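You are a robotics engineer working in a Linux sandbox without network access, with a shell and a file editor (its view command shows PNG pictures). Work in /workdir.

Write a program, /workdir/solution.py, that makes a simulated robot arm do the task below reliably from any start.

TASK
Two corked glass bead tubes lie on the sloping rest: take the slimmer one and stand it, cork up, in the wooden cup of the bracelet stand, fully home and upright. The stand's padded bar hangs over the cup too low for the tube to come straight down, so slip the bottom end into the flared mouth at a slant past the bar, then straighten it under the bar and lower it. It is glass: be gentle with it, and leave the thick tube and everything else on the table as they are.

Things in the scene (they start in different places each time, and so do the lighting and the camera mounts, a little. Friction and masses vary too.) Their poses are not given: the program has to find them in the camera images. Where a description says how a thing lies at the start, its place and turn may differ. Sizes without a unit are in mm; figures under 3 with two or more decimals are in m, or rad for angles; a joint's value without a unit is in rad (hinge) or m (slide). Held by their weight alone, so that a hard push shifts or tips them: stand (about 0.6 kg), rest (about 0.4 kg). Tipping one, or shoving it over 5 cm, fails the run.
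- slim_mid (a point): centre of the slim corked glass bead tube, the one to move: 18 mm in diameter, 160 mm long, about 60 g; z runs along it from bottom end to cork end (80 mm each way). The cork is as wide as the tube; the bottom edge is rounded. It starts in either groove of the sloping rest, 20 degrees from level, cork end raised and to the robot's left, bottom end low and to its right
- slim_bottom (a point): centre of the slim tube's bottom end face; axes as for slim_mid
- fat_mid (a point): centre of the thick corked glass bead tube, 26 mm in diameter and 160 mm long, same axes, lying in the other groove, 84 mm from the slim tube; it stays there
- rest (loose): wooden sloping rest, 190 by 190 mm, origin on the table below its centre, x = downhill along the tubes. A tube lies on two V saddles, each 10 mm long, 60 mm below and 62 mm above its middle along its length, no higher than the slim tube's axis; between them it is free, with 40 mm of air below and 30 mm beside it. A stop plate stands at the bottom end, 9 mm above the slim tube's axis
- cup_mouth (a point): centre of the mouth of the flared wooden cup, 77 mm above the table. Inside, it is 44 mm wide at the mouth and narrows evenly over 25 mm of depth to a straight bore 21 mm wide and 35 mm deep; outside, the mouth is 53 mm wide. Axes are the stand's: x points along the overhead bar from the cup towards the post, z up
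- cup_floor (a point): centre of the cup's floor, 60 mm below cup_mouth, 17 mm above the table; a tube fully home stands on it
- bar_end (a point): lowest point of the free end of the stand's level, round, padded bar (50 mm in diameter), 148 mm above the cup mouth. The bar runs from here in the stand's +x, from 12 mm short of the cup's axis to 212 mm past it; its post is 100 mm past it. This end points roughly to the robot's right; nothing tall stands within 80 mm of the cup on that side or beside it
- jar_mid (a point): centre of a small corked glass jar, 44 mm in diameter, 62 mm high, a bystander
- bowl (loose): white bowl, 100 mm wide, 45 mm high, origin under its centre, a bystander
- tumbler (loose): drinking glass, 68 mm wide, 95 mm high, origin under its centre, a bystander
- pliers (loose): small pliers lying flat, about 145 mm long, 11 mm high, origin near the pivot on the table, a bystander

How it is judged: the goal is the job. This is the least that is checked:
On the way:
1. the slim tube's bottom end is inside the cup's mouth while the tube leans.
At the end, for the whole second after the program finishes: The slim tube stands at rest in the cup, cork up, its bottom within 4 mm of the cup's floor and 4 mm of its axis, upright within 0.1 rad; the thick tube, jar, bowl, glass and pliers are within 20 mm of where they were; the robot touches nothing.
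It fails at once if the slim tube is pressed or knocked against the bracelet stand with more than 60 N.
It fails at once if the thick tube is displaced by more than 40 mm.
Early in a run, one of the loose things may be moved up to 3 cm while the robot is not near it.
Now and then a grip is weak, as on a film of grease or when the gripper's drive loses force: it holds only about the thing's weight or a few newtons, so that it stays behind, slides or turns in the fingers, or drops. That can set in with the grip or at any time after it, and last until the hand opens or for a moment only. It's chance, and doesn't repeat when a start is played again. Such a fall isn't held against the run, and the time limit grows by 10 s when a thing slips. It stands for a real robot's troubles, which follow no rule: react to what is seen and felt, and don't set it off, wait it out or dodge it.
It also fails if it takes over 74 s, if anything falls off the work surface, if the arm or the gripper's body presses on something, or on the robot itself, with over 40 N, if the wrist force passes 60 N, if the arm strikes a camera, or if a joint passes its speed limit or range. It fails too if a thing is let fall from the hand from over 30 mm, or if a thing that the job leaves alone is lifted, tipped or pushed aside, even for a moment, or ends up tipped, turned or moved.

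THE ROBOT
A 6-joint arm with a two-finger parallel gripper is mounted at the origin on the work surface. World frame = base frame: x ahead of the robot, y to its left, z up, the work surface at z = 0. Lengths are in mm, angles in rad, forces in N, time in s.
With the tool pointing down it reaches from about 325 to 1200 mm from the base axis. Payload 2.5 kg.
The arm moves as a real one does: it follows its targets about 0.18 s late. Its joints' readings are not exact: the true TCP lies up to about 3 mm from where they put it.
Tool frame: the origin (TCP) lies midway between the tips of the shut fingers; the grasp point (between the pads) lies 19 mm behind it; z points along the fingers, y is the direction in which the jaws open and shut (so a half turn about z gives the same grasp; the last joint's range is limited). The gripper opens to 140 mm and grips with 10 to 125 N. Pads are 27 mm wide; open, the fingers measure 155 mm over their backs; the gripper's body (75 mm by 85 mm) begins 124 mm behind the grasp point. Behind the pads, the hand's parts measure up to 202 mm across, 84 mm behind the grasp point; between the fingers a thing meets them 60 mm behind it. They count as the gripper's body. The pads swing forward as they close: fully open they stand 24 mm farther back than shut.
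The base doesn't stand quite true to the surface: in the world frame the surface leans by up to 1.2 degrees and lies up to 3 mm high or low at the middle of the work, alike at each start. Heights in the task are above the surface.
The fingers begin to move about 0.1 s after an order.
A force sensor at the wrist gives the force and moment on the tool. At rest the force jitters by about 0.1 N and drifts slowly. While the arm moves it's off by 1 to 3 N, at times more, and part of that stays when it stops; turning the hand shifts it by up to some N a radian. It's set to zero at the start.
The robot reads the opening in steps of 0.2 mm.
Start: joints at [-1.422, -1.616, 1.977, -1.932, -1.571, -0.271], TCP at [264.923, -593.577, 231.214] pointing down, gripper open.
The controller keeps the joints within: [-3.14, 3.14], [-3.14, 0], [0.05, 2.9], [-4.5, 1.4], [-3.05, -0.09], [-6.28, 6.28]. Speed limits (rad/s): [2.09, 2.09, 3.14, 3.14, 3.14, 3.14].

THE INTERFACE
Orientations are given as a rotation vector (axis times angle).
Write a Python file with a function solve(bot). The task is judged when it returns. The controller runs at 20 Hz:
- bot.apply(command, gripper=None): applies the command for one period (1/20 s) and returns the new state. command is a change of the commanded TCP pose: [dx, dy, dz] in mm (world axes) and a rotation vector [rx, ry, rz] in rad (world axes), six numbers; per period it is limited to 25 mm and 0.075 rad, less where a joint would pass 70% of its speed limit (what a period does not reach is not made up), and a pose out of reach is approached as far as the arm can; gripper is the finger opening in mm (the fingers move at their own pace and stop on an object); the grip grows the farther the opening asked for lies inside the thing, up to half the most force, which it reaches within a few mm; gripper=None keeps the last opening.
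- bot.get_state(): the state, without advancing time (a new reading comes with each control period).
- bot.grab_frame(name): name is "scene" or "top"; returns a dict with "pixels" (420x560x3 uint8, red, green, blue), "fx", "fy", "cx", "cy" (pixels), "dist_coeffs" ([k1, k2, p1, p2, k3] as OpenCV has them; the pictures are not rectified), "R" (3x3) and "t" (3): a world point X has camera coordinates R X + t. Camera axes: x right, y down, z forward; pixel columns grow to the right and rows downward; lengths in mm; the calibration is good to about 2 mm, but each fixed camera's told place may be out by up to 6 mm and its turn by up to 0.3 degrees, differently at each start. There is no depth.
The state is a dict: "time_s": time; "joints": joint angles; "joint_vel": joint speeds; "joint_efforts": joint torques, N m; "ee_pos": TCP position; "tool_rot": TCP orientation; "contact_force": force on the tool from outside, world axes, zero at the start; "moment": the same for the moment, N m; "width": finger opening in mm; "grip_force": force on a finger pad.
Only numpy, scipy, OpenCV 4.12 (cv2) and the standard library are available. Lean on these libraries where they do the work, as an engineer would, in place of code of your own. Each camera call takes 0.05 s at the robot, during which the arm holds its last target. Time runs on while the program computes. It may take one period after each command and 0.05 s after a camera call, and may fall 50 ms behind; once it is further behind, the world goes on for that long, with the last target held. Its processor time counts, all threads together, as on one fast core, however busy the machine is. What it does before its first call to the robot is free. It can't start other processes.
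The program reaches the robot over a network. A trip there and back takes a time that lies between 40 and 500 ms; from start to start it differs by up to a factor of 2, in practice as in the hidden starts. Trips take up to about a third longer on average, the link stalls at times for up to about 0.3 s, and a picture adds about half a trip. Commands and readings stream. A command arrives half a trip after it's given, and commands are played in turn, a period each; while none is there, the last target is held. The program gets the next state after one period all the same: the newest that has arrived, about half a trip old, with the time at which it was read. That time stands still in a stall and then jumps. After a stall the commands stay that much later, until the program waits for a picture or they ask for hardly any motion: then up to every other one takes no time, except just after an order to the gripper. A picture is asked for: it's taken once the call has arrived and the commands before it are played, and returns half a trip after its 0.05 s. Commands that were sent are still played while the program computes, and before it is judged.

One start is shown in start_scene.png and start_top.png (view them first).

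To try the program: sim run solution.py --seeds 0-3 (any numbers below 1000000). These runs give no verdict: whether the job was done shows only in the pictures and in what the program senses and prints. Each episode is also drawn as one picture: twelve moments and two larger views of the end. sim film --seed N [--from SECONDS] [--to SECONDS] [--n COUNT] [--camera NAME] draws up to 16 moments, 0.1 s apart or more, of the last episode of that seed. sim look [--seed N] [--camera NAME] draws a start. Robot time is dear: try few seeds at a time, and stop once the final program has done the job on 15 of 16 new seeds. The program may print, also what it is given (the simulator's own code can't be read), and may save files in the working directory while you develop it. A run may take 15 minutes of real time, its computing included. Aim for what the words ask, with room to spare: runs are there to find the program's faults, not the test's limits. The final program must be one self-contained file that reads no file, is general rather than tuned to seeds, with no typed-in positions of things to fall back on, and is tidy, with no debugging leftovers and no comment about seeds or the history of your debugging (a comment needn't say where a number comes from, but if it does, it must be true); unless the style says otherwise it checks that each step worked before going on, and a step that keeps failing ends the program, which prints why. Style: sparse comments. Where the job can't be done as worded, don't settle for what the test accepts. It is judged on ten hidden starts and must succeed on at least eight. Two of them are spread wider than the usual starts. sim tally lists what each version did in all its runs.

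View /workdir/start_scene.png

View /workdir/start_top.png

```bash
cd /workdir; ls -la; sim --help; sim run --help; sim look --help; sim film --help; nproc; python3 -c "import scipy,numpy,cv2;print(scipy.__version__,numpy.__version__,cv2.__version__)"
```

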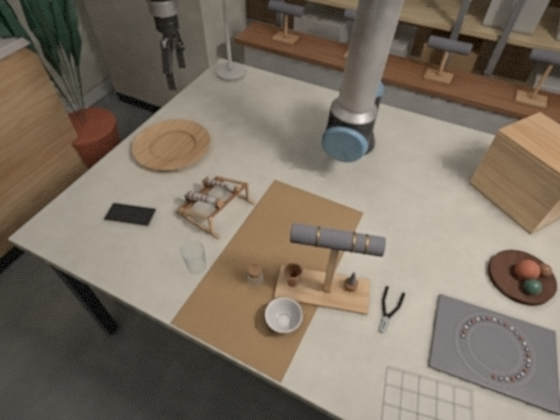

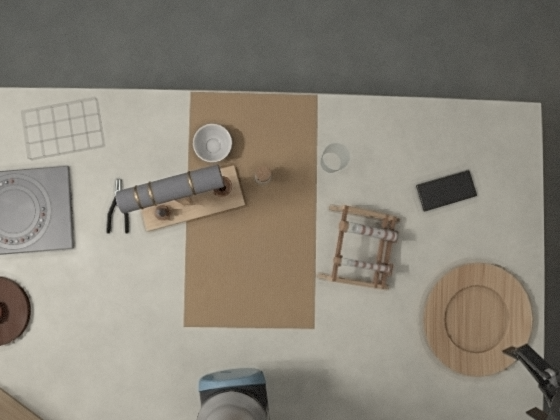

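```text
total 588
drwxr-xr-x  3 agent agent   4096 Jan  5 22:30 .
drwxr-xr-x 23 root  root    4096 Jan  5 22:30 ..
drwxr-xr-x  2 agent agent   4096 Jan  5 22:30 pics
-rw-r--r--  1 agent agent 302762 Jan  1  1970 start_scene.png
-rw-r--r--  1 agent agent 286570 Jan  1  1970 start_top.png
usage: sim [-h] {run,look,film,tally} ...

positional arguments:
  {run,look,film,tally}

options:
  -h, --help            show this help message and exit
usage: sim run [-h] [--seeds SEEDS] [--film] program

positional arguments:
  program

options:
  -h, --help     show this help message and exit
  --seeds SEEDS
  --film
usage: sim look [-h] [--seed SEED] [--camera CAMERA]

options:
  -h, --help       show this help message and exit
  --seed SEED
  --camera CAMERA
usage: sim film [-h] [--seed SEED] [--from START] [--to STOP] [--n N]
                [--camera CAMERA]

options:
  -h, --help       show this help message and exit
  --seed SEED
  --from START
  --to STOP
  --n N
  --camera CAMERA
4
1.16.1 2.3.5 4.12.0
```

```bash
cd /workdir; mkdir -p data; cat > cap.py <<'E'
import numpy as np, pickle, os, time
def solve(bot):
    s=bot.get_state(); print(s)
    fr={}
    for n in ('scene','top'):
        fr[n]=[]
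        for i in range(3):
            fr[n].append(bot.grab_frame(n)); print(bot.get_state()['time_s'])
        print({k:v for k,v in fr[n][0].items() if k!='pixels'})
    k=int(abs(fr['top'][0]['t'][0])*1000)
    pickle.dump(fr,open('data/c_%d.pkl'%k,'wb')); print('key',k)
E
sim run cap.py --seeds 0-7; ls data pics
```

```text
seed 0: ran (3.18 s)
  peaks (forces smoothed over 0.04 s; joint_speed as a share of its limit): {'wrist_N': 0.04, 'joint_speed': 0.0}
  printed:
    {'time_s': 0.0, 'joints': array([-1.42200147, -1.61630058,  1.9774026 , -1.93189951, -1.57079893,
           -0.27100369]), 'joint_vel': array([ 1.03353606e-03, -3.92849146e-04, -7.82261639e-04, -5.89300629e-04,
           -9.71277084e-04,  6.97205263e-05]), 'joint_efforts': array([-6.88685732e-01, -3.98455305e+01, -4.46774102e+01, -4.26900776e+00,
           -2.67537895e-02,  2.47698757e-03]), 'ee_pos': array([ 264.92184679, -593.57606081,  231.21221648]), 'tool_rot': array([ 2.63554551e+00, -1.70982103e+00, -1.85445727e-06]), 'contact_force': array([0., 0., 0.]), 'moment': array([-4.57135320e-05, -6.43204000e-04,  3.89080789e-04]), 'grip_force': 0.0, 'width': 139.986}
    0.2167
    0.5333
    0.8667
    {'fx': 393.66351817557427, 'fy': 393.66351817557427, 'cx': 275.5231399430095, 'cy': 215.2240905841228, 'dist_coeffs': array([0.01583221, 0.        , 0.        , 0.        , 0.        ]), 'R': array([[-0.45163885,  0.89218487,  0.00533956],
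           [ 0.70970307,  0.36287748, -0.60385552],
           [-0.54068837, -0.26893511, -0.7970759 ]]), 't': array([ 280.30319289, -323.77868442, 1552.61223109])}
    1.1917
    1.4833
    1.775
    {'fx': 495.19136867159847, 'fy': 495.19136867159847, 'cx': 269.39725287701174, 'cy': 215.38382614878677, 'dist_coeffs': array([-0.07588847,  0.        ,  0.        ,  0.        ,  0.        ]), 'R': array([[-0.00734997, -0.99996864, -0.00295042],
           [-0.99692664,  0.00755768, -0.07797539],
           [ 0.07799524,  0.00236823, -0.99695092]]), 't': array([ -30.28989425,  609.73410427, 1240.15598652])}
    key 30289
seed 1: ran (3.18 s)
  peaks (forces smoothed over 0.04 s; joint_speed as a share of its limit): {'wrist_N': 0.04, 'joint_speed': 0.0}
  printed:
    {'time_s': 0.0, 'joints': array([-1.42199973, -1.61629898,  1.97740017, -1.93190125, -1.57079844,
           -0.27099908]), 'joint_vel': array([ 0.00024197,  0.00016515, -0.00061343, -0.00016054,  0.00123141,
            0.0010685 ]), 'joint_efforts': array([-6.87310696e-01, -3.98538453e+01, -4.46742719e+01, -4.26806610e+00,
           -1.97469126e-02,  5.84544945e-03]), 'ee_pos': array([ 264.92336593, -593.57762376,  231.21301539]), 'tool_rot': array([ 2.63554171e+00, -1.70982394e+00,  1.40204211e-06]), 'contact_force': array([0., 0., 0.]), 'moment': array([0.0074551 , 0.00496978, 0.00280916]), 'grip_force': 0.0, 'width': 139.986}
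    0.225
    0.525
    0.8583
    {'fx': 393.66351817557427, 'fy': 393.66351817557427, 'cx': 275.5231399430095, 'cy': 215.2240905841228, 'dist_coeffs': array([0.01583221, 0.        , 0.        , 0.        , 0.        ]), 'R': array([[-0.41441613,  0.91007437,  0.00488916],
           [ 0.71961707,  0.33096785, -0.61041916],
           [-0.55714499, -0.24944922, -0.79206347]]), 't': array([ 252.0480094 , -338.55709041, 1527.64841138])}
    1.1667
    1.4667
    1.7833
    {'fx': 495.19136867159847, 'fy': 495.19136867159847, 'cx': 269.39725287701174, 'cy': 215.38382614878677, 'dist_coeffs': array([-0.07588847,  0.        ,  0.        ,  0.        ,  0.        ]), 'R': array([[-0.02008124, -0.99977027, -0.00749397],
           [-0.99592271,  0.02066217, -0.08781251],
           [ 0.08794717,  0.00570003, -0.99610883]]), 't': array([  -7.68051795,  606.22766645, 1256.4004426 ])}
    key 7680
seed 2: ran (2.63 s)
  peaks (forces smoothed over 0.04 s; joint_speed as a share of its limit): {'wrist_N': 0.04, 'joint_speed': 0.0}
  printed:
    {'time_s': 0.0, 'joints': array([-1.42199738, -1.61629892,  1.97740129, -1.93189968, -1.57080034,
           -0.27099768]), 'joint_vel': array([ 9.92238960e-05, -5.49524621e-04,  1.09195696e-03,  3.00101736e-04,
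            6.76762284e-04, -7.71962480e-04]), 'joint_efforts': array([-6.88662953e-01, -3.98594346e+01, -4.46776580e+01, -4.26913417e+00,
           -2.61784309e-02, -4.62688431e-03]), 'ee_pos': array([ 264.92390625, -593.57592072,  231.2120548 ]), 'tool_rot': array([ 2.63554320e+00, -1.70982313e+00, -3.70073126e-06]), 'contact_force': array([0., 0., 0.]), 'moment': array([-0.00011444,  0.00108306,  0.00081673]), 'grip_force': 0.0, 'width': 139.986}
    0.2417
    0.4583
    0.6667
    {'fx': 393.66351817557427, 'fy': 393.66351817557427, 'cx': 275.5231399430095, 'cy': 215.2240905841228, 'dist_coeffs': array([0.01583221, 0.        , 0.        , 0.        , 0.        ]), 'R': array([[-0.44824888,  0.8937679 , -0.01587098],
           [ 0.71033534,  0.34536169, -0.61330988],
           [-0.54267545, -0.28618918, -0.78968292]]), 't': array([ 300.82723445, -334.25347027, 1553.58877161])}
    0.8667
    1.0833
    1.2833
    {'fx': 495.19136867159847, 'fy': 495.19136867159847, 'cx': 269.39725287701174, 'cy': 215.38382614878677, 'dist_coeffs': array([-0.07588847,  0.        ,  0.        ,  0.        ,  0.        ]), 'R': array([[ 0.01426656, -0.9996805 ,  0.02086521],
           [-0.99640798, -0.01595568, -0.08316585],
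           [ 0.08347219, -0.01960377, -0.99631726]]), 't': array([ -44.97017171,  611.44542997, 1263.107725  ])}
    key 44970
seed 3: ran (2.68 s)
  peaks (forces smoothed over 0.04 s; joint_speed as a share of its limit): {'wrist_N': 0.04, 'joint_speed': 0.0}
  printed:
    {'time_s': 0.0, 'joints': array([-1.42199907, -1.61629924,  1.97739955, -1.93189987, -1.57079609,
           -0.271     ]), 'joint_vel': array([-8.92861377e-05,  5.35292733e-04,  4.89312274e-04,  5.27960441e-04,
           -2.42959405e-04, -5.03153353e-04]), 'joint_efforts': array([-6.93970032e-01, -3.98688253e+01, -4.46790865e+01, -4.26202036e+00,
           -2.31862525e-02, -9.68670323e-04]), 'ee_pos': array([ 264.92456904, -593.57716631,  231.21341552]), 'tool_rot': array([ 2.63554468e+00, -1.70982292e+00,  3.64373269e-06]), 'contact_force': array([0., 0., 0.]), 'moment': array([-0.00586899,  0.00091924,  0.00447408]), 'grip_force': 0.0, 'width': 139.986}
    0.175
    0.4083
    0.6333
    {'fx': 393.66351817557427, 'fy': 393.66351817557427, 'cx': 275.5231399430095, 'cy': 215.2240905841228, 'dist_coeffs': array([0.01583221, 0.        , 0.        , 0.        , 0.        ]), 'R': array([[-0.44076768,  0.8975884 , -0.00767622],
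           [ 0.71400941,  0.34541161, -0.60900032],
           [-0.54398016, -0.27390855, -0.79313283]]), 't': array([ 295.73360391, -336.53274026, 1551.41842066])}
    0.85
    1.0917
    1.3333
    {'fx': 495.19136867159847, 'fy': 495.19136867159847, 'cx': 269.39725287701174, 'cy': 215.38382614878677, 'dist_coeffs': array([-0.07588847,  0.        ,  0.        ,  0.        ,  0.        ]), 'R': array([[ 0.023586  , -0.99962583, -0.01385263],
           [-0.9983045 , -0.02281272, -0.05355099],
           [ 0.05321494,  0.01509219, -0.99846903]]), 't': array([ -21.2716855 ,  586.19262103, 1282.12517273])}
    key 21271
seed 4: ran (2.64 s)
  peaks (forces smoothed over 0.04 s; joint_speed as a share of its limit): {'wrist_N': 0.04, 'joint_speed': 0.0}
  printed:
    {'time_s': 0.0, 'joints': array([-1.42199932, -1.61629891,  1.9774008 , -1.93189847, -1.57079808,
           -0.27100012]), 'joint_vel': array([ 3.36028877e-04,  2.34425527e-04,  3.84561104e-05, -6.23843638e-04,
           -5.45151913e-04,  3.42006521e-04]), 'joint_efforts': array([-6.89768774e-01, -3.98643545e+01, -4.46791149e+01, -4.26661963e+00,
           -3.18491312e-02, -3.52921106e-03]), 'ee_pos': array([ 264.92353959, -593.57615974,  231.21222445]), 'tool_rot': array([ 2.63554534e+00, -1.70982358e+00, -1.79013146e-06]), 'contact_force': array([0., 0., 0.]), 'moment': array([ 0.00104111, -0.00194723,  0.00911207]), 'grip_force': 0.0, 'width': 139.986}
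    0.1667
    0.3833
    0.625
    {'fx': 393.66351817557427, 'fy': 393.66351817557427, 'cx': 275.5231399430095, 'cy': 215.2240905841228, 'dist_coeffs': array([0.01583221, 0.        , 0.        , 0.        , 0.        ]), 'R': array([[-0.42512891,  0.90510979, -0.00645542],
           [ 0.70778583,  0.32798368, -0.62567238],
           [-0.56418493, -0.27056047, -0.78005923]]), 't': array([ 249.6738871 , -313.71239901, 1566.80766658])}
    0.8333
    1.0583
    1.275
    {'fx': 495.19136867159847, 'fy': 495.19136867159847, 'cx': 269.39725287701174, 'cy': 215.38382614878677, 'dist_coeffs': array([-0.07588847,  0.        ,  0.        ,  0.        ,  0.        ]), 'R': array([[ 0.01230803, -0.9997248 , -0.01997094],
           [-0.99571483, -0.01042307, -0.09188761],
           [ 0.09165417,  0.02101632, -0.9955691 ]]), 't': array([ -20.43385731,  611.76474245, 1257.7941855 ])}
    key 20433
seed 5: ran (2.94 s)
  peaks (forces smoothed over 0.04 s; joint_speed as a share of its limit): {'wrist_N': 0.04, 'joint_speed': 0.0}
  printed:
    {'time_s': 0.0, 'joints': array([-1.42199894, -1.61630076,  1.97740035, -1.93190253, -1.57079774,
           -0.27100231]), 'joint_vel': array([ 7.72174323e-04,  1.17142883e-03, -1.94016045e-04, -1.13455758e-03,
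            3.35959035e-04,  5.17228932e-05]), 'joint_efforts': array([-6.89141573e-01, -3.98759759e+01, -4.46854660e+01, -4.26369708e+00,
           -3.35509823e-02,  2.89270394e-03]), 'ee_pos': array([ 264.92412229, -593.57764999,  231.21416752]), 'tool_rot': array([ 2.63554372e+00, -1.70981772e+00,  5.22459674e-06]), 'contact_force': array([0., 0., 0.]), 'moment': array([-0.00876937, -0.00308428, -0.00074815]), 'grip_force': 0.0, 'width': 139.986}
    0.1167
    0.5417
    0.8
    {'fx': 393.66351817557427, 'fy': 393.66351817557427, 'cx': 275.5231399430095, 'cy': 215.2240905841228, 'dist_coeffs': array([0.01583221, 0.        , 0.        , 0.        , 0.        ]), 'R': array([[-0.46675723,  0.88430665,  0.01180859],
           [ 0.69955716,  0.37734541, -0.60681976],
           [-0.54107066, -0.27497673, -0.79475175]]), 't': array([ 307.84310106, -321.22907986, 1541.36937385])}
    1.0583
    1.3
    1.575
    {'fx': 495.19136867159847, 'fy': 495.19136867159847, 'cx': 269.39725287701174, 'cy': 215.38382614878677, 'dist_coeffs': array([-0.07588847,  0.        ,  0.        ,  0.        ,  0.        ]), 'R': array([[-0.01642518, -0.99978778,  0.01243382],
           [-0.99720141,  0.01547304, -0.07314328],
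           [ 0.07293537, -0.01360041, -0.99724393]]), 't': array([ -23.32447621,  596.80631068, 1255.4707595 ])}
    key 23324
seed 6: ran (2.68 s)
  peaks (forces smoothed over 0.04 s; joint_speed as a share of its limit): {'wrist_N': 0.04, 'joint_speed': 0.0}
  printed:
    {'time_s': 0.0, 'joints': array([-1.42200163, -1.61630105,  1.97740028, -1.93190062, -1.57080092,
           -0.27099798]), 'joint_vel': array([-0.00015767,  0.00095027,  0.00044837, -0.00071422, -0.00038354,
            0.0004274 ]), 'joint_efforts': array([-6.91740502e-01, -3.98650237e+01, -4.46780776e+01, -4.26067746e+00,
           -2.01100052e-02,  2.77601764e-03]), 'ee_pos': array([ 264.92129524, -593.57787126,  231.21415875]), 'tool_rot': array([ 2.63553694e+00, -1.70982646e+00, -1.36525754e-07]), 'contact_force': array([0., 0., 0.]), 'moment': array([ 0.00108465, -0.0058686 ,  0.00404662]), 'grip_force': 0.0, 'width': 139.986}
    0.15
    0.3833
    0.575
    {'fx': 393.66351817557427, 'fy': 393.66351817557427, 'cx': 275.5231399430095, 'cy': 215.2240905841228, 'dist_coeffs': array([0.01583221, 0.        , 0.        , 0.        , 0.        ]), 'R': array([[-4.31360404e-01,  9.02179377e-01, -7.56935967e-04],
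           [ 7.20430547e-01,  3.43955286e-01, -6.02224699e-01],
           [-5.43054352e-01, -2.60321209e-01, -7.98326273e-01]]), 't': array([ 265.50389049, -336.69973508, 1547.79113354])}
    0.7833
    0.95
    1.3333
    {'fx': 495.19136867159847, 'fy': 495.19136867159847, 'cx': 269.39725287701174, 'cy': 215.38382614878677, 'dist_coeffs': array([-0.07588847,  0.        ,  0.        ,  0.        ,  0.        ]), 'R': array([[ 0.01273534, -0.99991594, -0.00243433],
           [-0.9980086 , -0.01256055, -0.06181482],
           [ 0.06177905,  0.00321672, -0.99808467]]), 't': array([ -45.07847413,  609.01181805, 1263.50494314])}
    key 45078
seed 7: ran (2.46 s)
  peaks (forces smoothed over 0.04 s; joint_speed as a share of its limit): {'wrist_N': 0.04, 'joint_speed': 0.0}
  printed:
    {'time_s': 0.0, 'joints': array([-1.42200099, -1.61629885,  1.97739991, -1.9319032 , -1.57079806,
           -0.27100174]), 'joint_vel': array([ 4.67768218e-06,  6.60766074e-06,  4.24523413e-04, -9.81144475e-06,
            9.32321562e-04, -5.91944003e-04]), 'joint_efforts': array([-6.89933421e-01, -3.98578747e+01, -4.46832170e+01, -4.25463034e+00,
           -3.10370416e-02, -8.87750245e-03]), 'ee_pos': array([ 264.9228784 , -593.57878561,  231.21333622]), 'tool_rot': array([ 2.63554181e+00, -1.70982138e+00,  4.01333629e-06]), 'contact_force': array([0., 0., 0.]), 'moment': array([ 0.0069157 , -0.00241052, -0.0063853 ]), 'grip_force': 0.0, 'width': 139.986}
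    0.1333
    0.3333
    0.5083
    {'fx': 393.66351817557427, 'fy': 393.66351817557427, 'cx': 275.5231399430095, 'cy': 215.2240905841228, 'dist_coeffs': array([0.01583221, 0.        , 0.        , 0.        , 0.        ]), 'R': array([[-0.43241926,  0.90151442, -0.01689205],
           [ 0.7173493 ,  0.33261195, -0.61219218],
           [-0.54628158, -0.27684119, -0.79052855]]), 't': array([ 290.19986001, -330.24812542, 1516.21508438])}
    0.7083
    0.9
    1.1167
    {'fx': 495.19136867159847, 'fy': 495.19136867159847, 'cx': 269.39725287701174, 'cy': 215.38382614878677, 'dist_coeffs': array([-0.07588847,  0.        ,  0.        ,  0.        ,  0.        ]), 'R': array([[ 0.0301026 , -0.99936625, -0.01899819],
           [-0.99545883, -0.02825683, -0.09090248],
           [ 0.09030804,  0.02164831, -0.99567857]]), 't': array([ -26.96288883,  604.00585162, 1239.5768251 ])}
    key 26962
8 run
data:
c_20433.pkl
c_21271.pkl
c_23324.pkl
c_26962.pkl
c_30289.pkl
c_44970.pkl
c_45078.pkl
c_7680.pkl

pics:
```

```bash
cd /workdir; i=0; for k in 30289 7680 44970 21271 20433 23324 45078 26962; do mv data/c_$k.pkl data/s$i.pkl; i=$((i+1)); done
cat > v.py <<'E'
import pickle,numpy as np,cv2
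for n in ('top','scene'):
    ims=[np.mean([f['pixels'] for f in pickle.load(open(f'data/s{i}.pkl','rb'))[n]],0).astype('uint8')[...,::-1] for i in range(8)]
    ims.append(ims[0]*0)
    cv2.imwrite(f'all_{n}.png',np.vstack([np.hstack(ims[i:i+3]) for i in (0,3,6)]))
d=pickle.load(open('data/s0.pkl','rb'))
print(np.std(d['top'][0]['pixels'].astype(float)-d['top'][1]['pixels']))
E
python3 v.py; ls pics; ls
```

View /workdir/all_top.png

View /workdir/all_scene.png

```text
2.617504964552771
all_scene.png
all_top.png
cap.py
data
pics
start_scene.png
start_top.png
v.py
```

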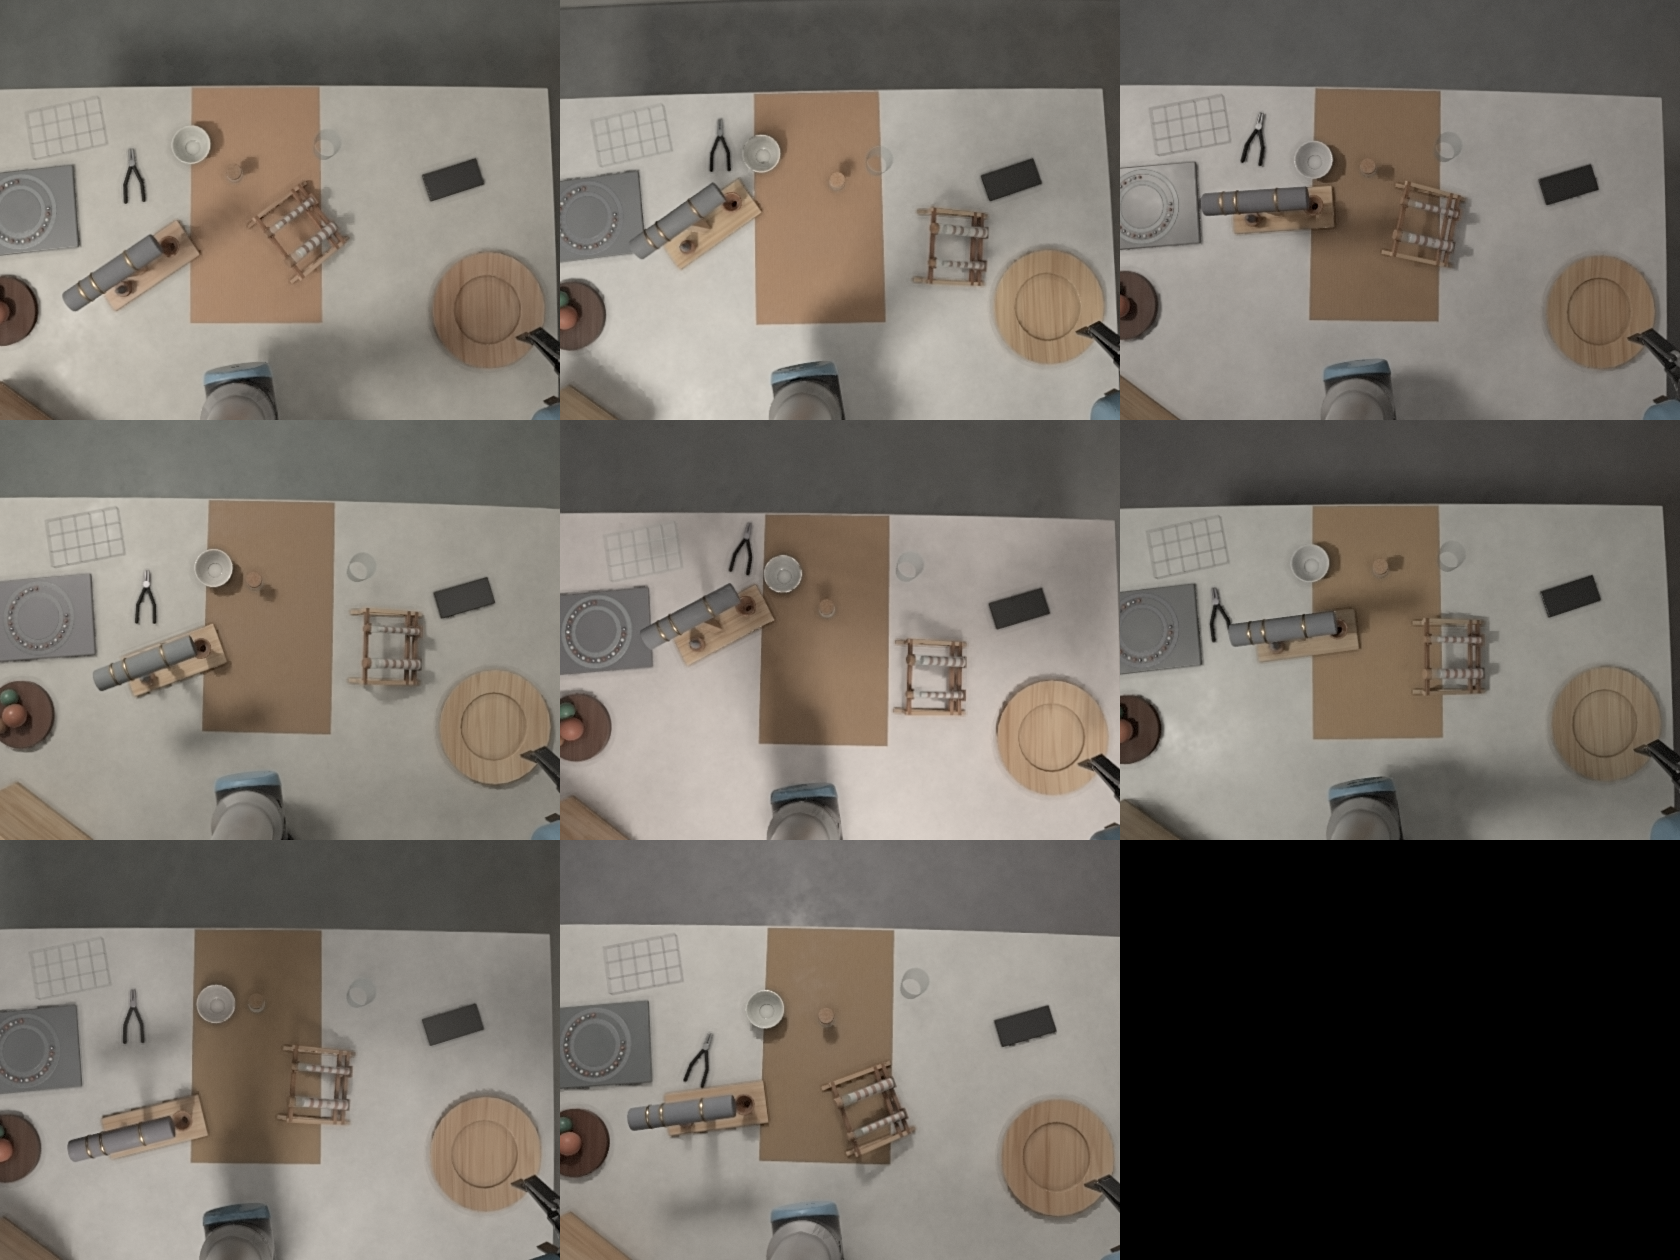

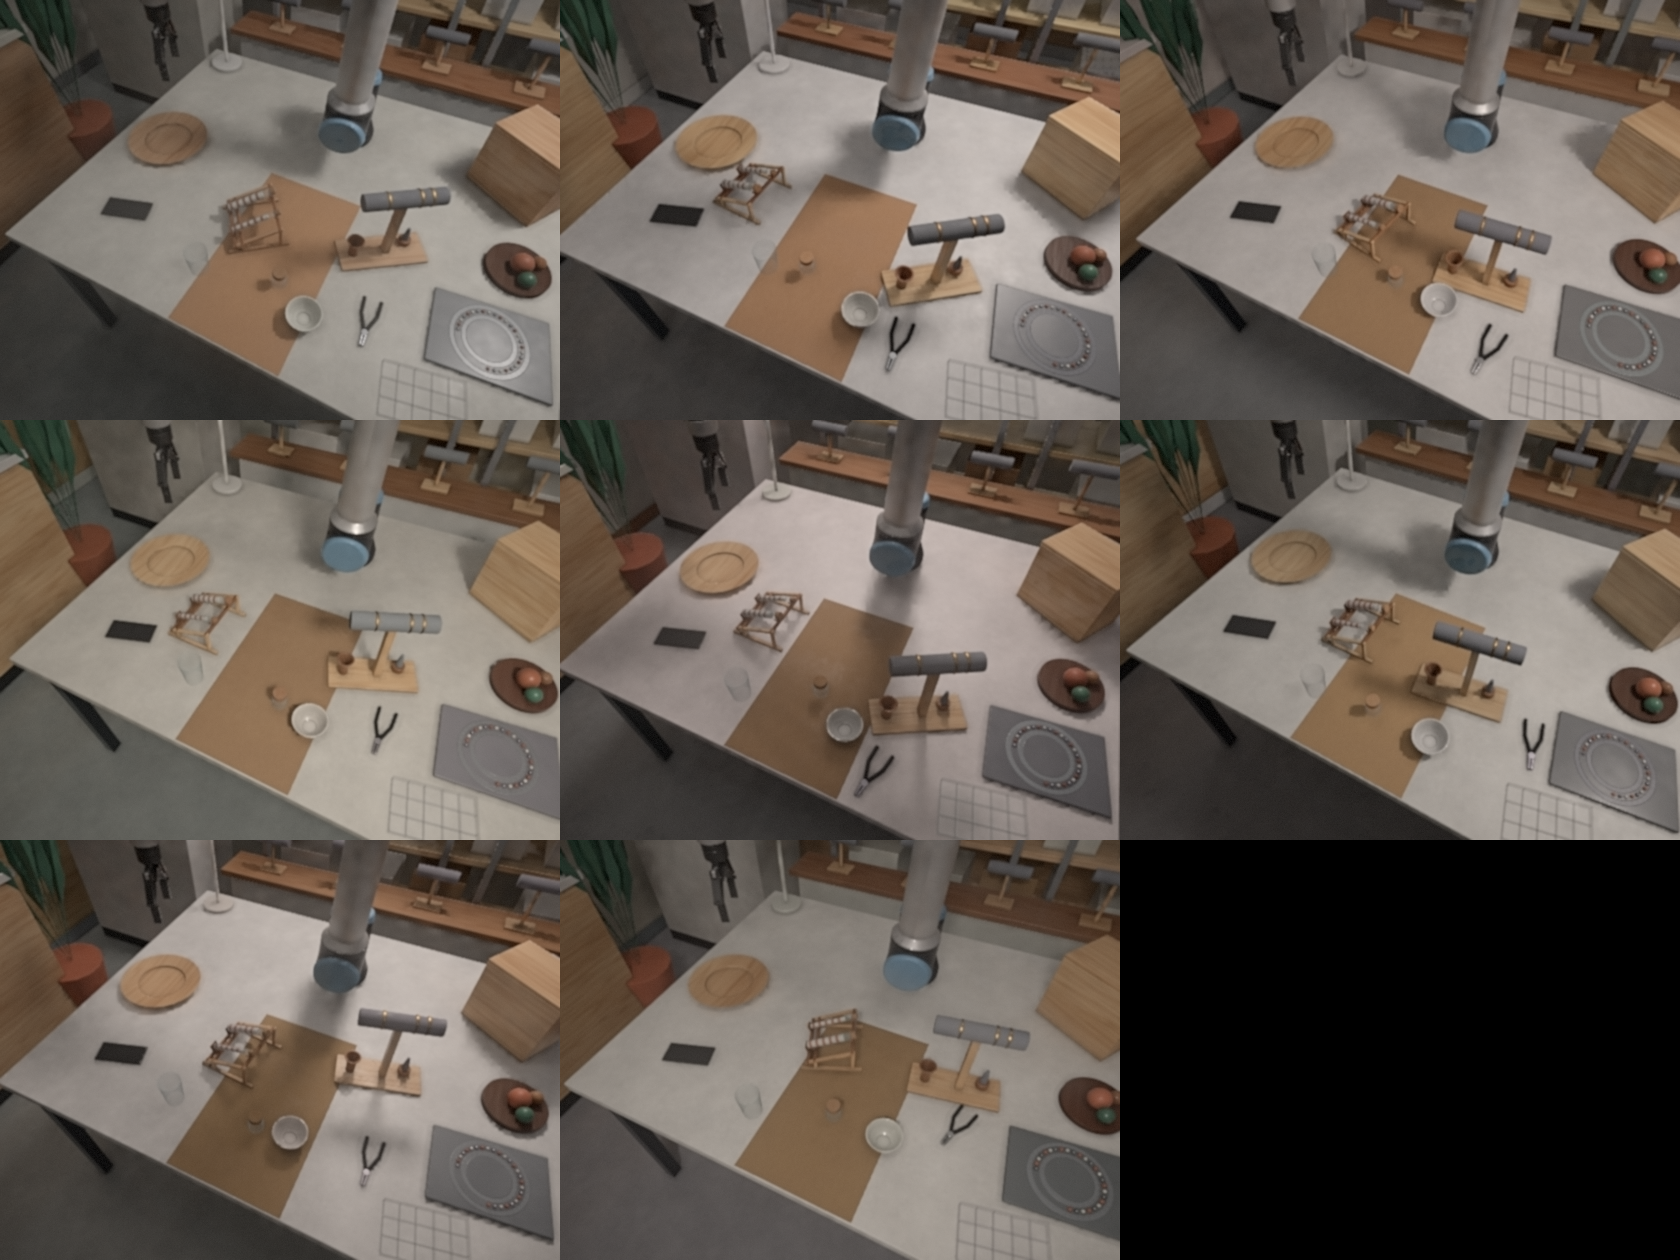

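```bash
cd /workdir; cat > v.py <<'E'
import pickle,numpy as np,cv2
def im(i,n): return np.mean([f['pixels'] for f in pickle.load(open(f'data/s{i}.pkl','rb'))[n]],0).astype('float32')[...,::-1]
def crop(i,n,x,y,h=60,s=6):
    c=cv2.getRectSubPix(im(i,n),(2*h,2*h),(x,y)); return np.clip(cv2.resize(c,(720,720),interpolation=cv2.INTER_LANCZOS4)*1.35,0,255).astype('uint8')
cv2.imwrite('a.png',np.vstack([np.hstack([crop(4,'top',372,257),crop(4,'scene',212,198,50)]),np.hstack([crop(7,'top',308,270),crop(7,'scene',272,200,50)])]))
cv2.imwrite('b.png',np.vstack([np.hstack([crop(1,'top',138,222,75),crop(1,'scene',385,258,70)]),np.hstack([crop(7,'top',138,268,75),crop(7,'scene',408,222,70)])]))
E
python3 v.py
```

View /workdir/a.png

View /workdir/b.png

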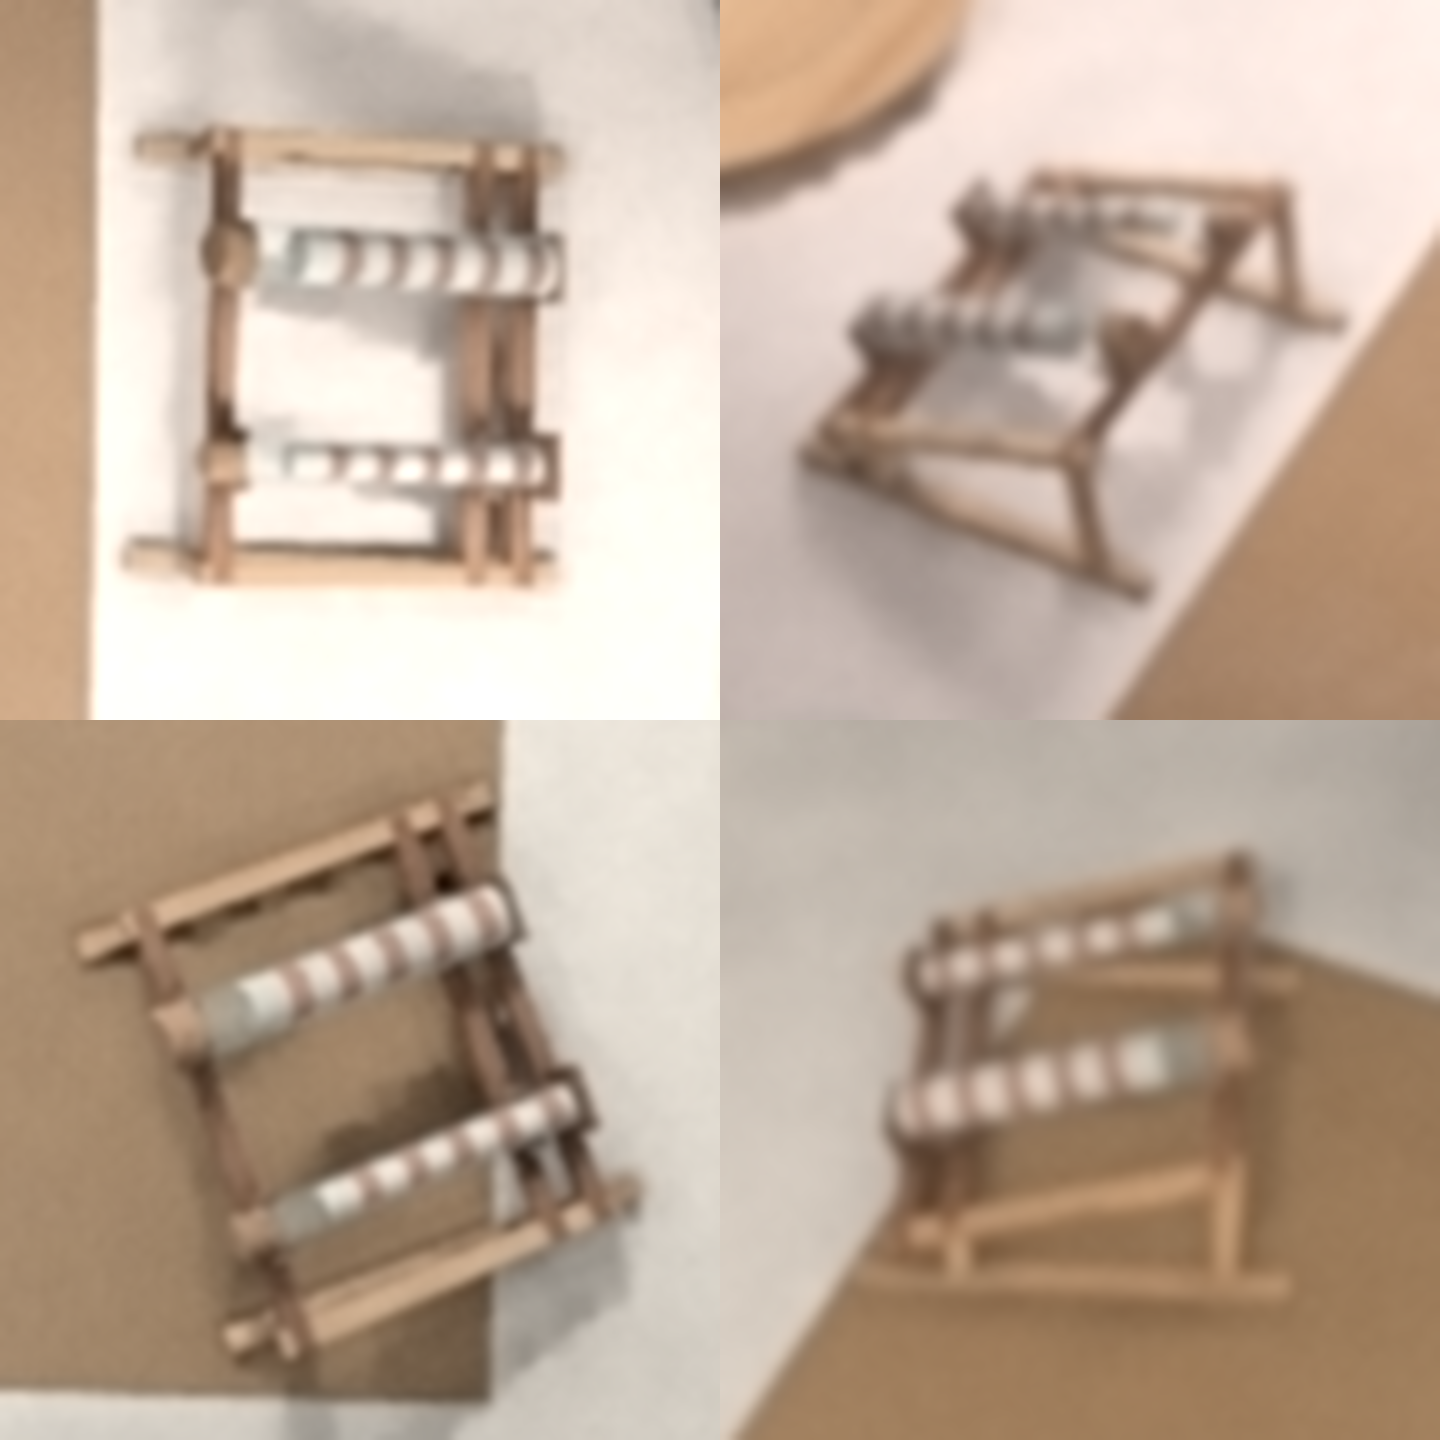

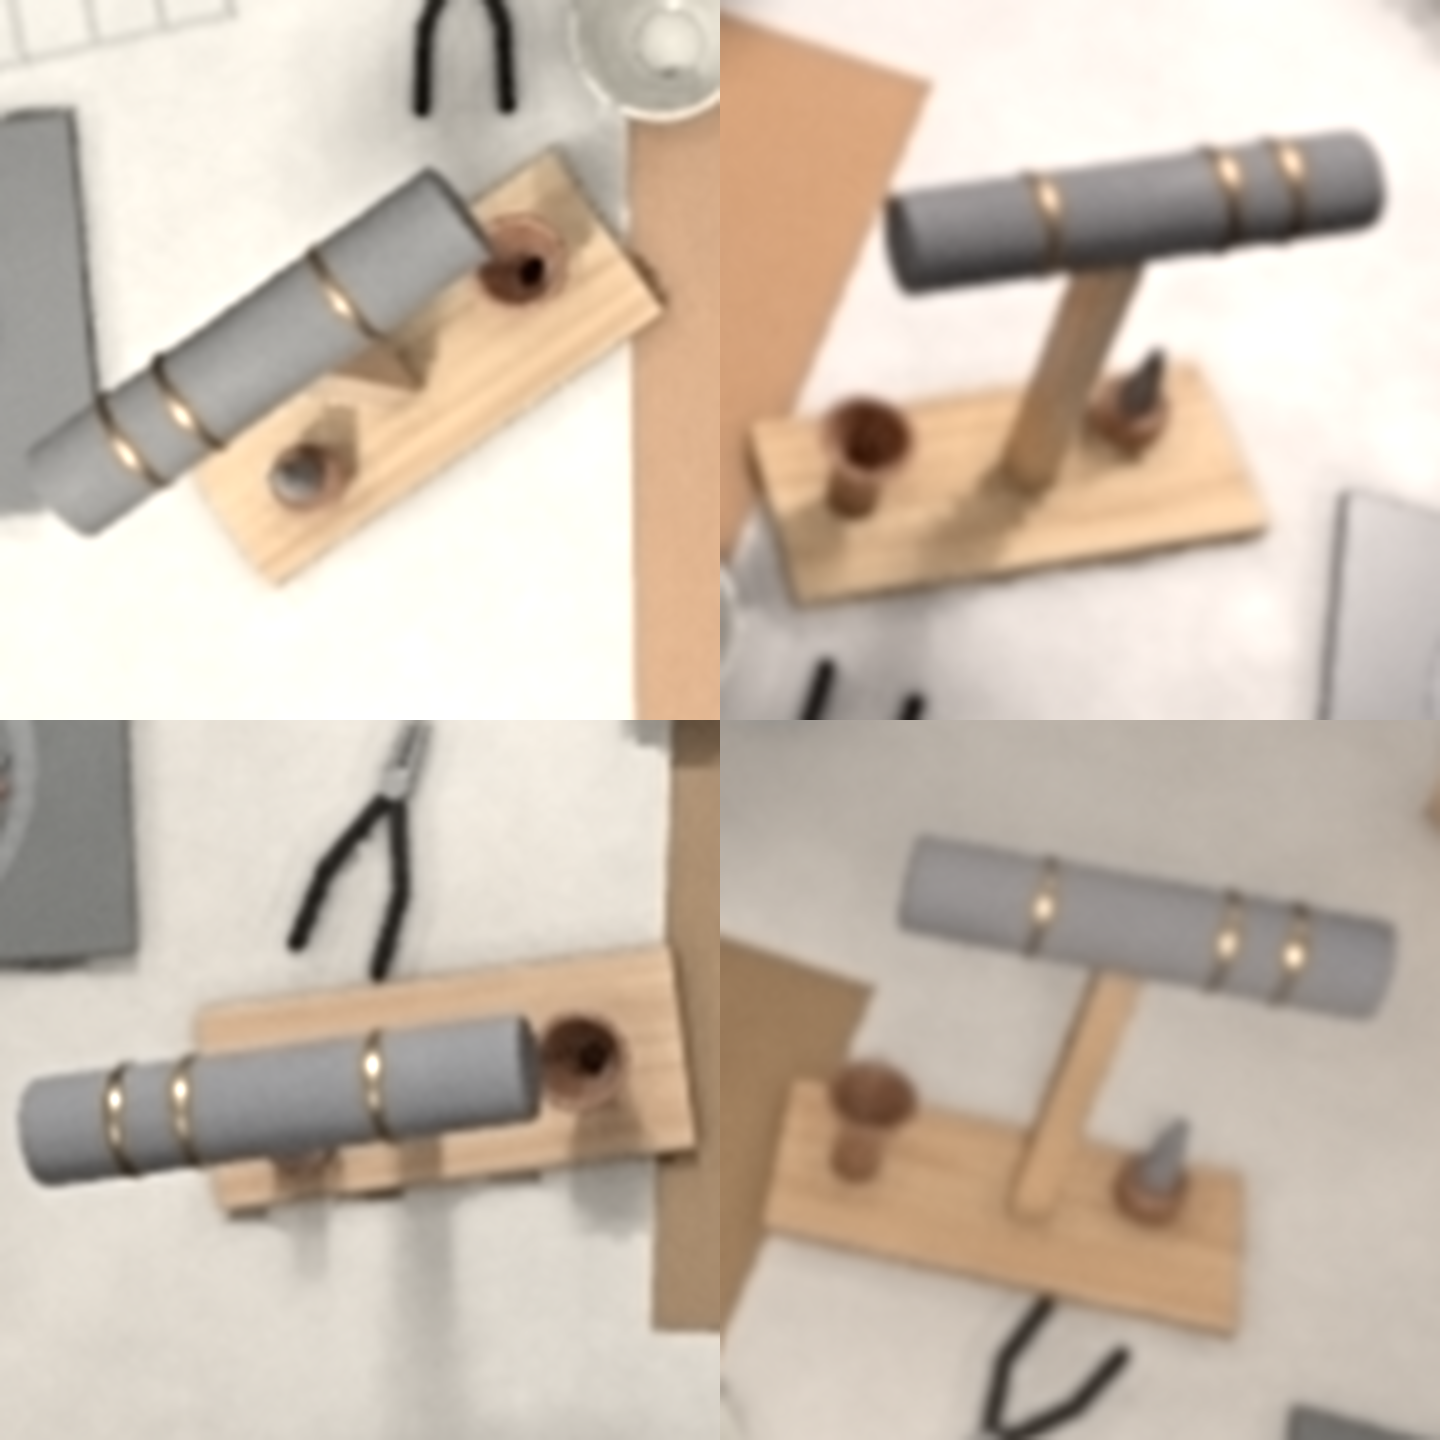

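```bash
cd /workdir; cat > u.py <<'E'
import pickle,numpy as np,cv2
class Cam:
    def __init__(s,f,img=None):
        s.K=np.array([[f['fx'],0,f['cx']],[0,f['fy'],f['cy']],[0,0,1]]);s.d=f['dist_coeffs'];s.R=f['R'];s.t=f['t'];s.C=-s.R.T@s.t
        s.img=(f['pixels'] if img is None else img).astype('float32')
    def proj(s,X):
        X=np.asarray(X,float);return cv2.projectPoints(X.reshape(-1,3),cv2.Rodrigues(s.R)[0],s.t,s.K,s.d)[0].reshape(X.shape[:-1]+(2,))
    def ray(s,p):
        n=cv2.undistortPoints(np.array([[p]],float),s.K,s.d)[0,0];r=s.R.T@[*n,1];return r/np.linalg.norm(r)
    def onz(s,p,z):
        r=s.ray(p);return s.C+r*(z-s.C[2])/r[2]
    def samp(s,X):
        p=s.proj(X).astype('float32');return cv2.remap(s.img,p[...,0],p[...,1],cv2.INTER_CUBIC)
def load(i):
    d=pickle.load(open(f'data/s{i}.pkl','rb'));return [Cam(d[n][0],np.mean([f['pixels'] for f in d[n]],0)) for n in('top','scene')]
def tri(cs,ps):
    A=0;b=0
    for c,p in zip(cs,ps):
        r=c.ray(p);M=np.eye(3)-np.outer(r,r);A=A+M;b=b+M@c.C
    return np.linalg.solve(A,b)
E
cat > v.py <<'E'
from u import *
np.set_printoptions(precision=1,suppress=True)
def px(c,h,p): return np.array(c)+(np.array(p)%720-359.5)*2*h/720
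cs=load(4);print(cs[0].C,cs[1].C)
rows=[]
for sd,ct,csn,pts in((4,(372,257),(212,198),[((205,460),(1240,232)),((545,468),(975,210)),((205,255),(1150,345)),((555,268),(870,325))]),(7,(308,270),(272,200),[((235,1238),(1250,900)),((575,1098),(920,975)),((160,1033),(1250,1045)),((505,908),(897,1108))])):
    cs=load(sd);P=[tri(cs,[px(ct,60,a),px(csn,50,b)]) for a,b in pts];print(P)
    for k in(0,2):
        u=P[k]-P[k+1];print(np.linalg.norm(u));u/=np.linalg.norm(u);m=(P[k]+P[k+1])/2;print(m,np.degrees(np.arcsin(u[2])))
        for c in cs:
            w=np.cross(u,c.C-m);w/=np.linalg.norm(w);n=np.cross(w,u)
            s,d=np.meshgrid(np.arange(-100,100,1/6),np.arange(-18,18,1/5))
            S=c.samp(m+s[...,None]*u+d[...,None]*w+n*7);rows.append(S)
            if c is cs[0] and k==0: print(S[90,120:1080:15].astype(int).tolist())
o=np.vstack(rows)*1.3;o[::20,::60]=0
cv2.imwrite('a.png',o[...,::-1])
for sd,ct,csn,pts in((1,(138,222),(385,258),[((555,148),(800,600)),((665,308),(750,428)),((275,585),(1195,355)),((520,260),(868,435)),((288,468),(1160,350))]),(7,(138,268),(408,222),[((668,942),(765,1222)),((695,1147),(797,1078)),((225,1212),(1243,1175)),((197,1005),(1237,1330)),((582,1063),(873,1100))])):
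    cs=load(sd);print([tri(cs,[px(ct,75,a),px(csn,70,b)]) for a,b in pts])
E
python3 v.py
```

View /workdir/a.png

```text
[ 494.1  -40.5 1308. ] [1212.2  300.8 1027.5]
[array([ 465.6, -203.7,  100.1]), array([ 462.6, -355.6,   45.9]), array([ 547.9, -202.3,  108.2]), array([ 546.9, -360.1,   46.2])]
161.30273996007995
[ 464.1 -279.7   73. ] 19.660326295113897
[[117, 99, 87], [103, 85, 73], [121, 104, 93], [172, 156, 146], [179, 163, 153], [149, 133, 124], [129, 112, 103], [132, 116, 107], [145, 130, 121], [182, 170, 161], [192, 181, 173], [192, 181, 173], [192, 180, 172], [173, 159, 150], [135, 118, 109], [133, 114, 105], [141, 123, 113], [162, 146, 136], [187, 174, 165], [198, 187, 179], [196, 186, 178], [191, 180, 171], [172, 158, 149], [140, 124, 115], [136, 119, 110], [152, 136, 127], [180, 166, 157], [196, 185, 176], [196, 187, 179], [192, 183, 175], [181, 170, 161], [156, 143, 134], [135, 120, 111], [131, 115, 106], [149, 135, 125], [178, 166, 157], [191, 181, 172], [189, 181, 172], [187, 178, 170], [173, 162, 154], [150, 135, 127], [134, 118, 109], [131, 116, 107], [156, 142, 133], [181, 170, 161], [188, 180, 171], [185, 179, 171], [182, 178, 170], [182, 178, 170], [178, 174, 166], [157, 153, 146], [138, 134, 127], [150, 147, 139], [168, 165, 158], [176, 172, 165], [179, 174, 166], [183, 177, 168], [188, 179, 169], [179, 167, 154], [155, 138, 122], [147, 125, 107], [151, 125, 104], [148, 120, 99], [148, 121, 99]]
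169.56200592352525
[ 547.4 -281.2   77.2] 21.44389137642296
[array([405.7, -57.5, 108.7]), array([ 462.3, -195.4,   53.8]), array([484.7, -24.3, 112.5]), array([ 539.8, -164.6,   61. ])]
158.88313034490463
[ 434.  -126.5   81.3] 20.20141673698474
[[101, 90, 81], [152, 141, 132], [158, 145, 136], [137, 122, 112], [127, 110, 100], [127, 110, 100], [141, 125, 115], [166, 153, 144], [173, 163, 153], [176, 168, 158], [180, 170, 160], [164, 151, 141], [139, 122, 111], [130, 110, 100], [131, 112, 102], [150, 132, 122], [169, 155, 145], [172, 162, 152], [174, 165, 155], [173, 162, 152], [154, 140, 130], [133, 116, 105], [128, 109, 98], [130, 111, 101], [154, 139, 128], [173, 161, 151], [176, 167, 157], [177, 168, 158], [170, 158, 148], [148, 133, 122], [133, 115, 104], [129, 109, 98], [142, 124, 113], [166, 151, 141], [179, 168, 158], [178, 169, 160], [178, 169, 159], [172, 161, 151], [149, 133, 123], [133, 116, 105], [132, 112, 101], [146, 128, 118], [169, 156, 145], [176, 167, 157], [172, 166, 156], [169, 165, 156], [172, 168, 159], [167, 164, 155], [135, 132, 122], [111, 107, 98], [112, 107, 97], [113, 108, 98], [114, 109, 98], [117, 111, 100], [117, 110, 99], [117, 108, 97], [116, 105, 92], [118, 103, 89], [118, 100, 84], [123, 102, 85], [127, 105, 87], [130, 108, 89], [130, 108, 90], [120, 99, 81]]
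159.25866779419343
[512.2 -94.5  86.7] 18.867380332405546
[array([714. , 216.4,   5.5]), array([624.3, 156.1,  -0.3]), array([475.1, 372.2,   4.5]), array([643.9, 221.6,  72.2]), array([536. , 344.4,  80.5])]
[array([537.4, 166.1,  13.8]), array([427.9, 148.3,   9.2]), array([383.5, 405.6,   5. ]), array([495.4, 423. ,  14.3]), array([471.8, 199.5,  70.4])]
[ WARN:0@0.475] global loadsave.cpp:1063 imwrite_ Unsupported depth image for selected encoder is fallbacked to CV_8U.
```

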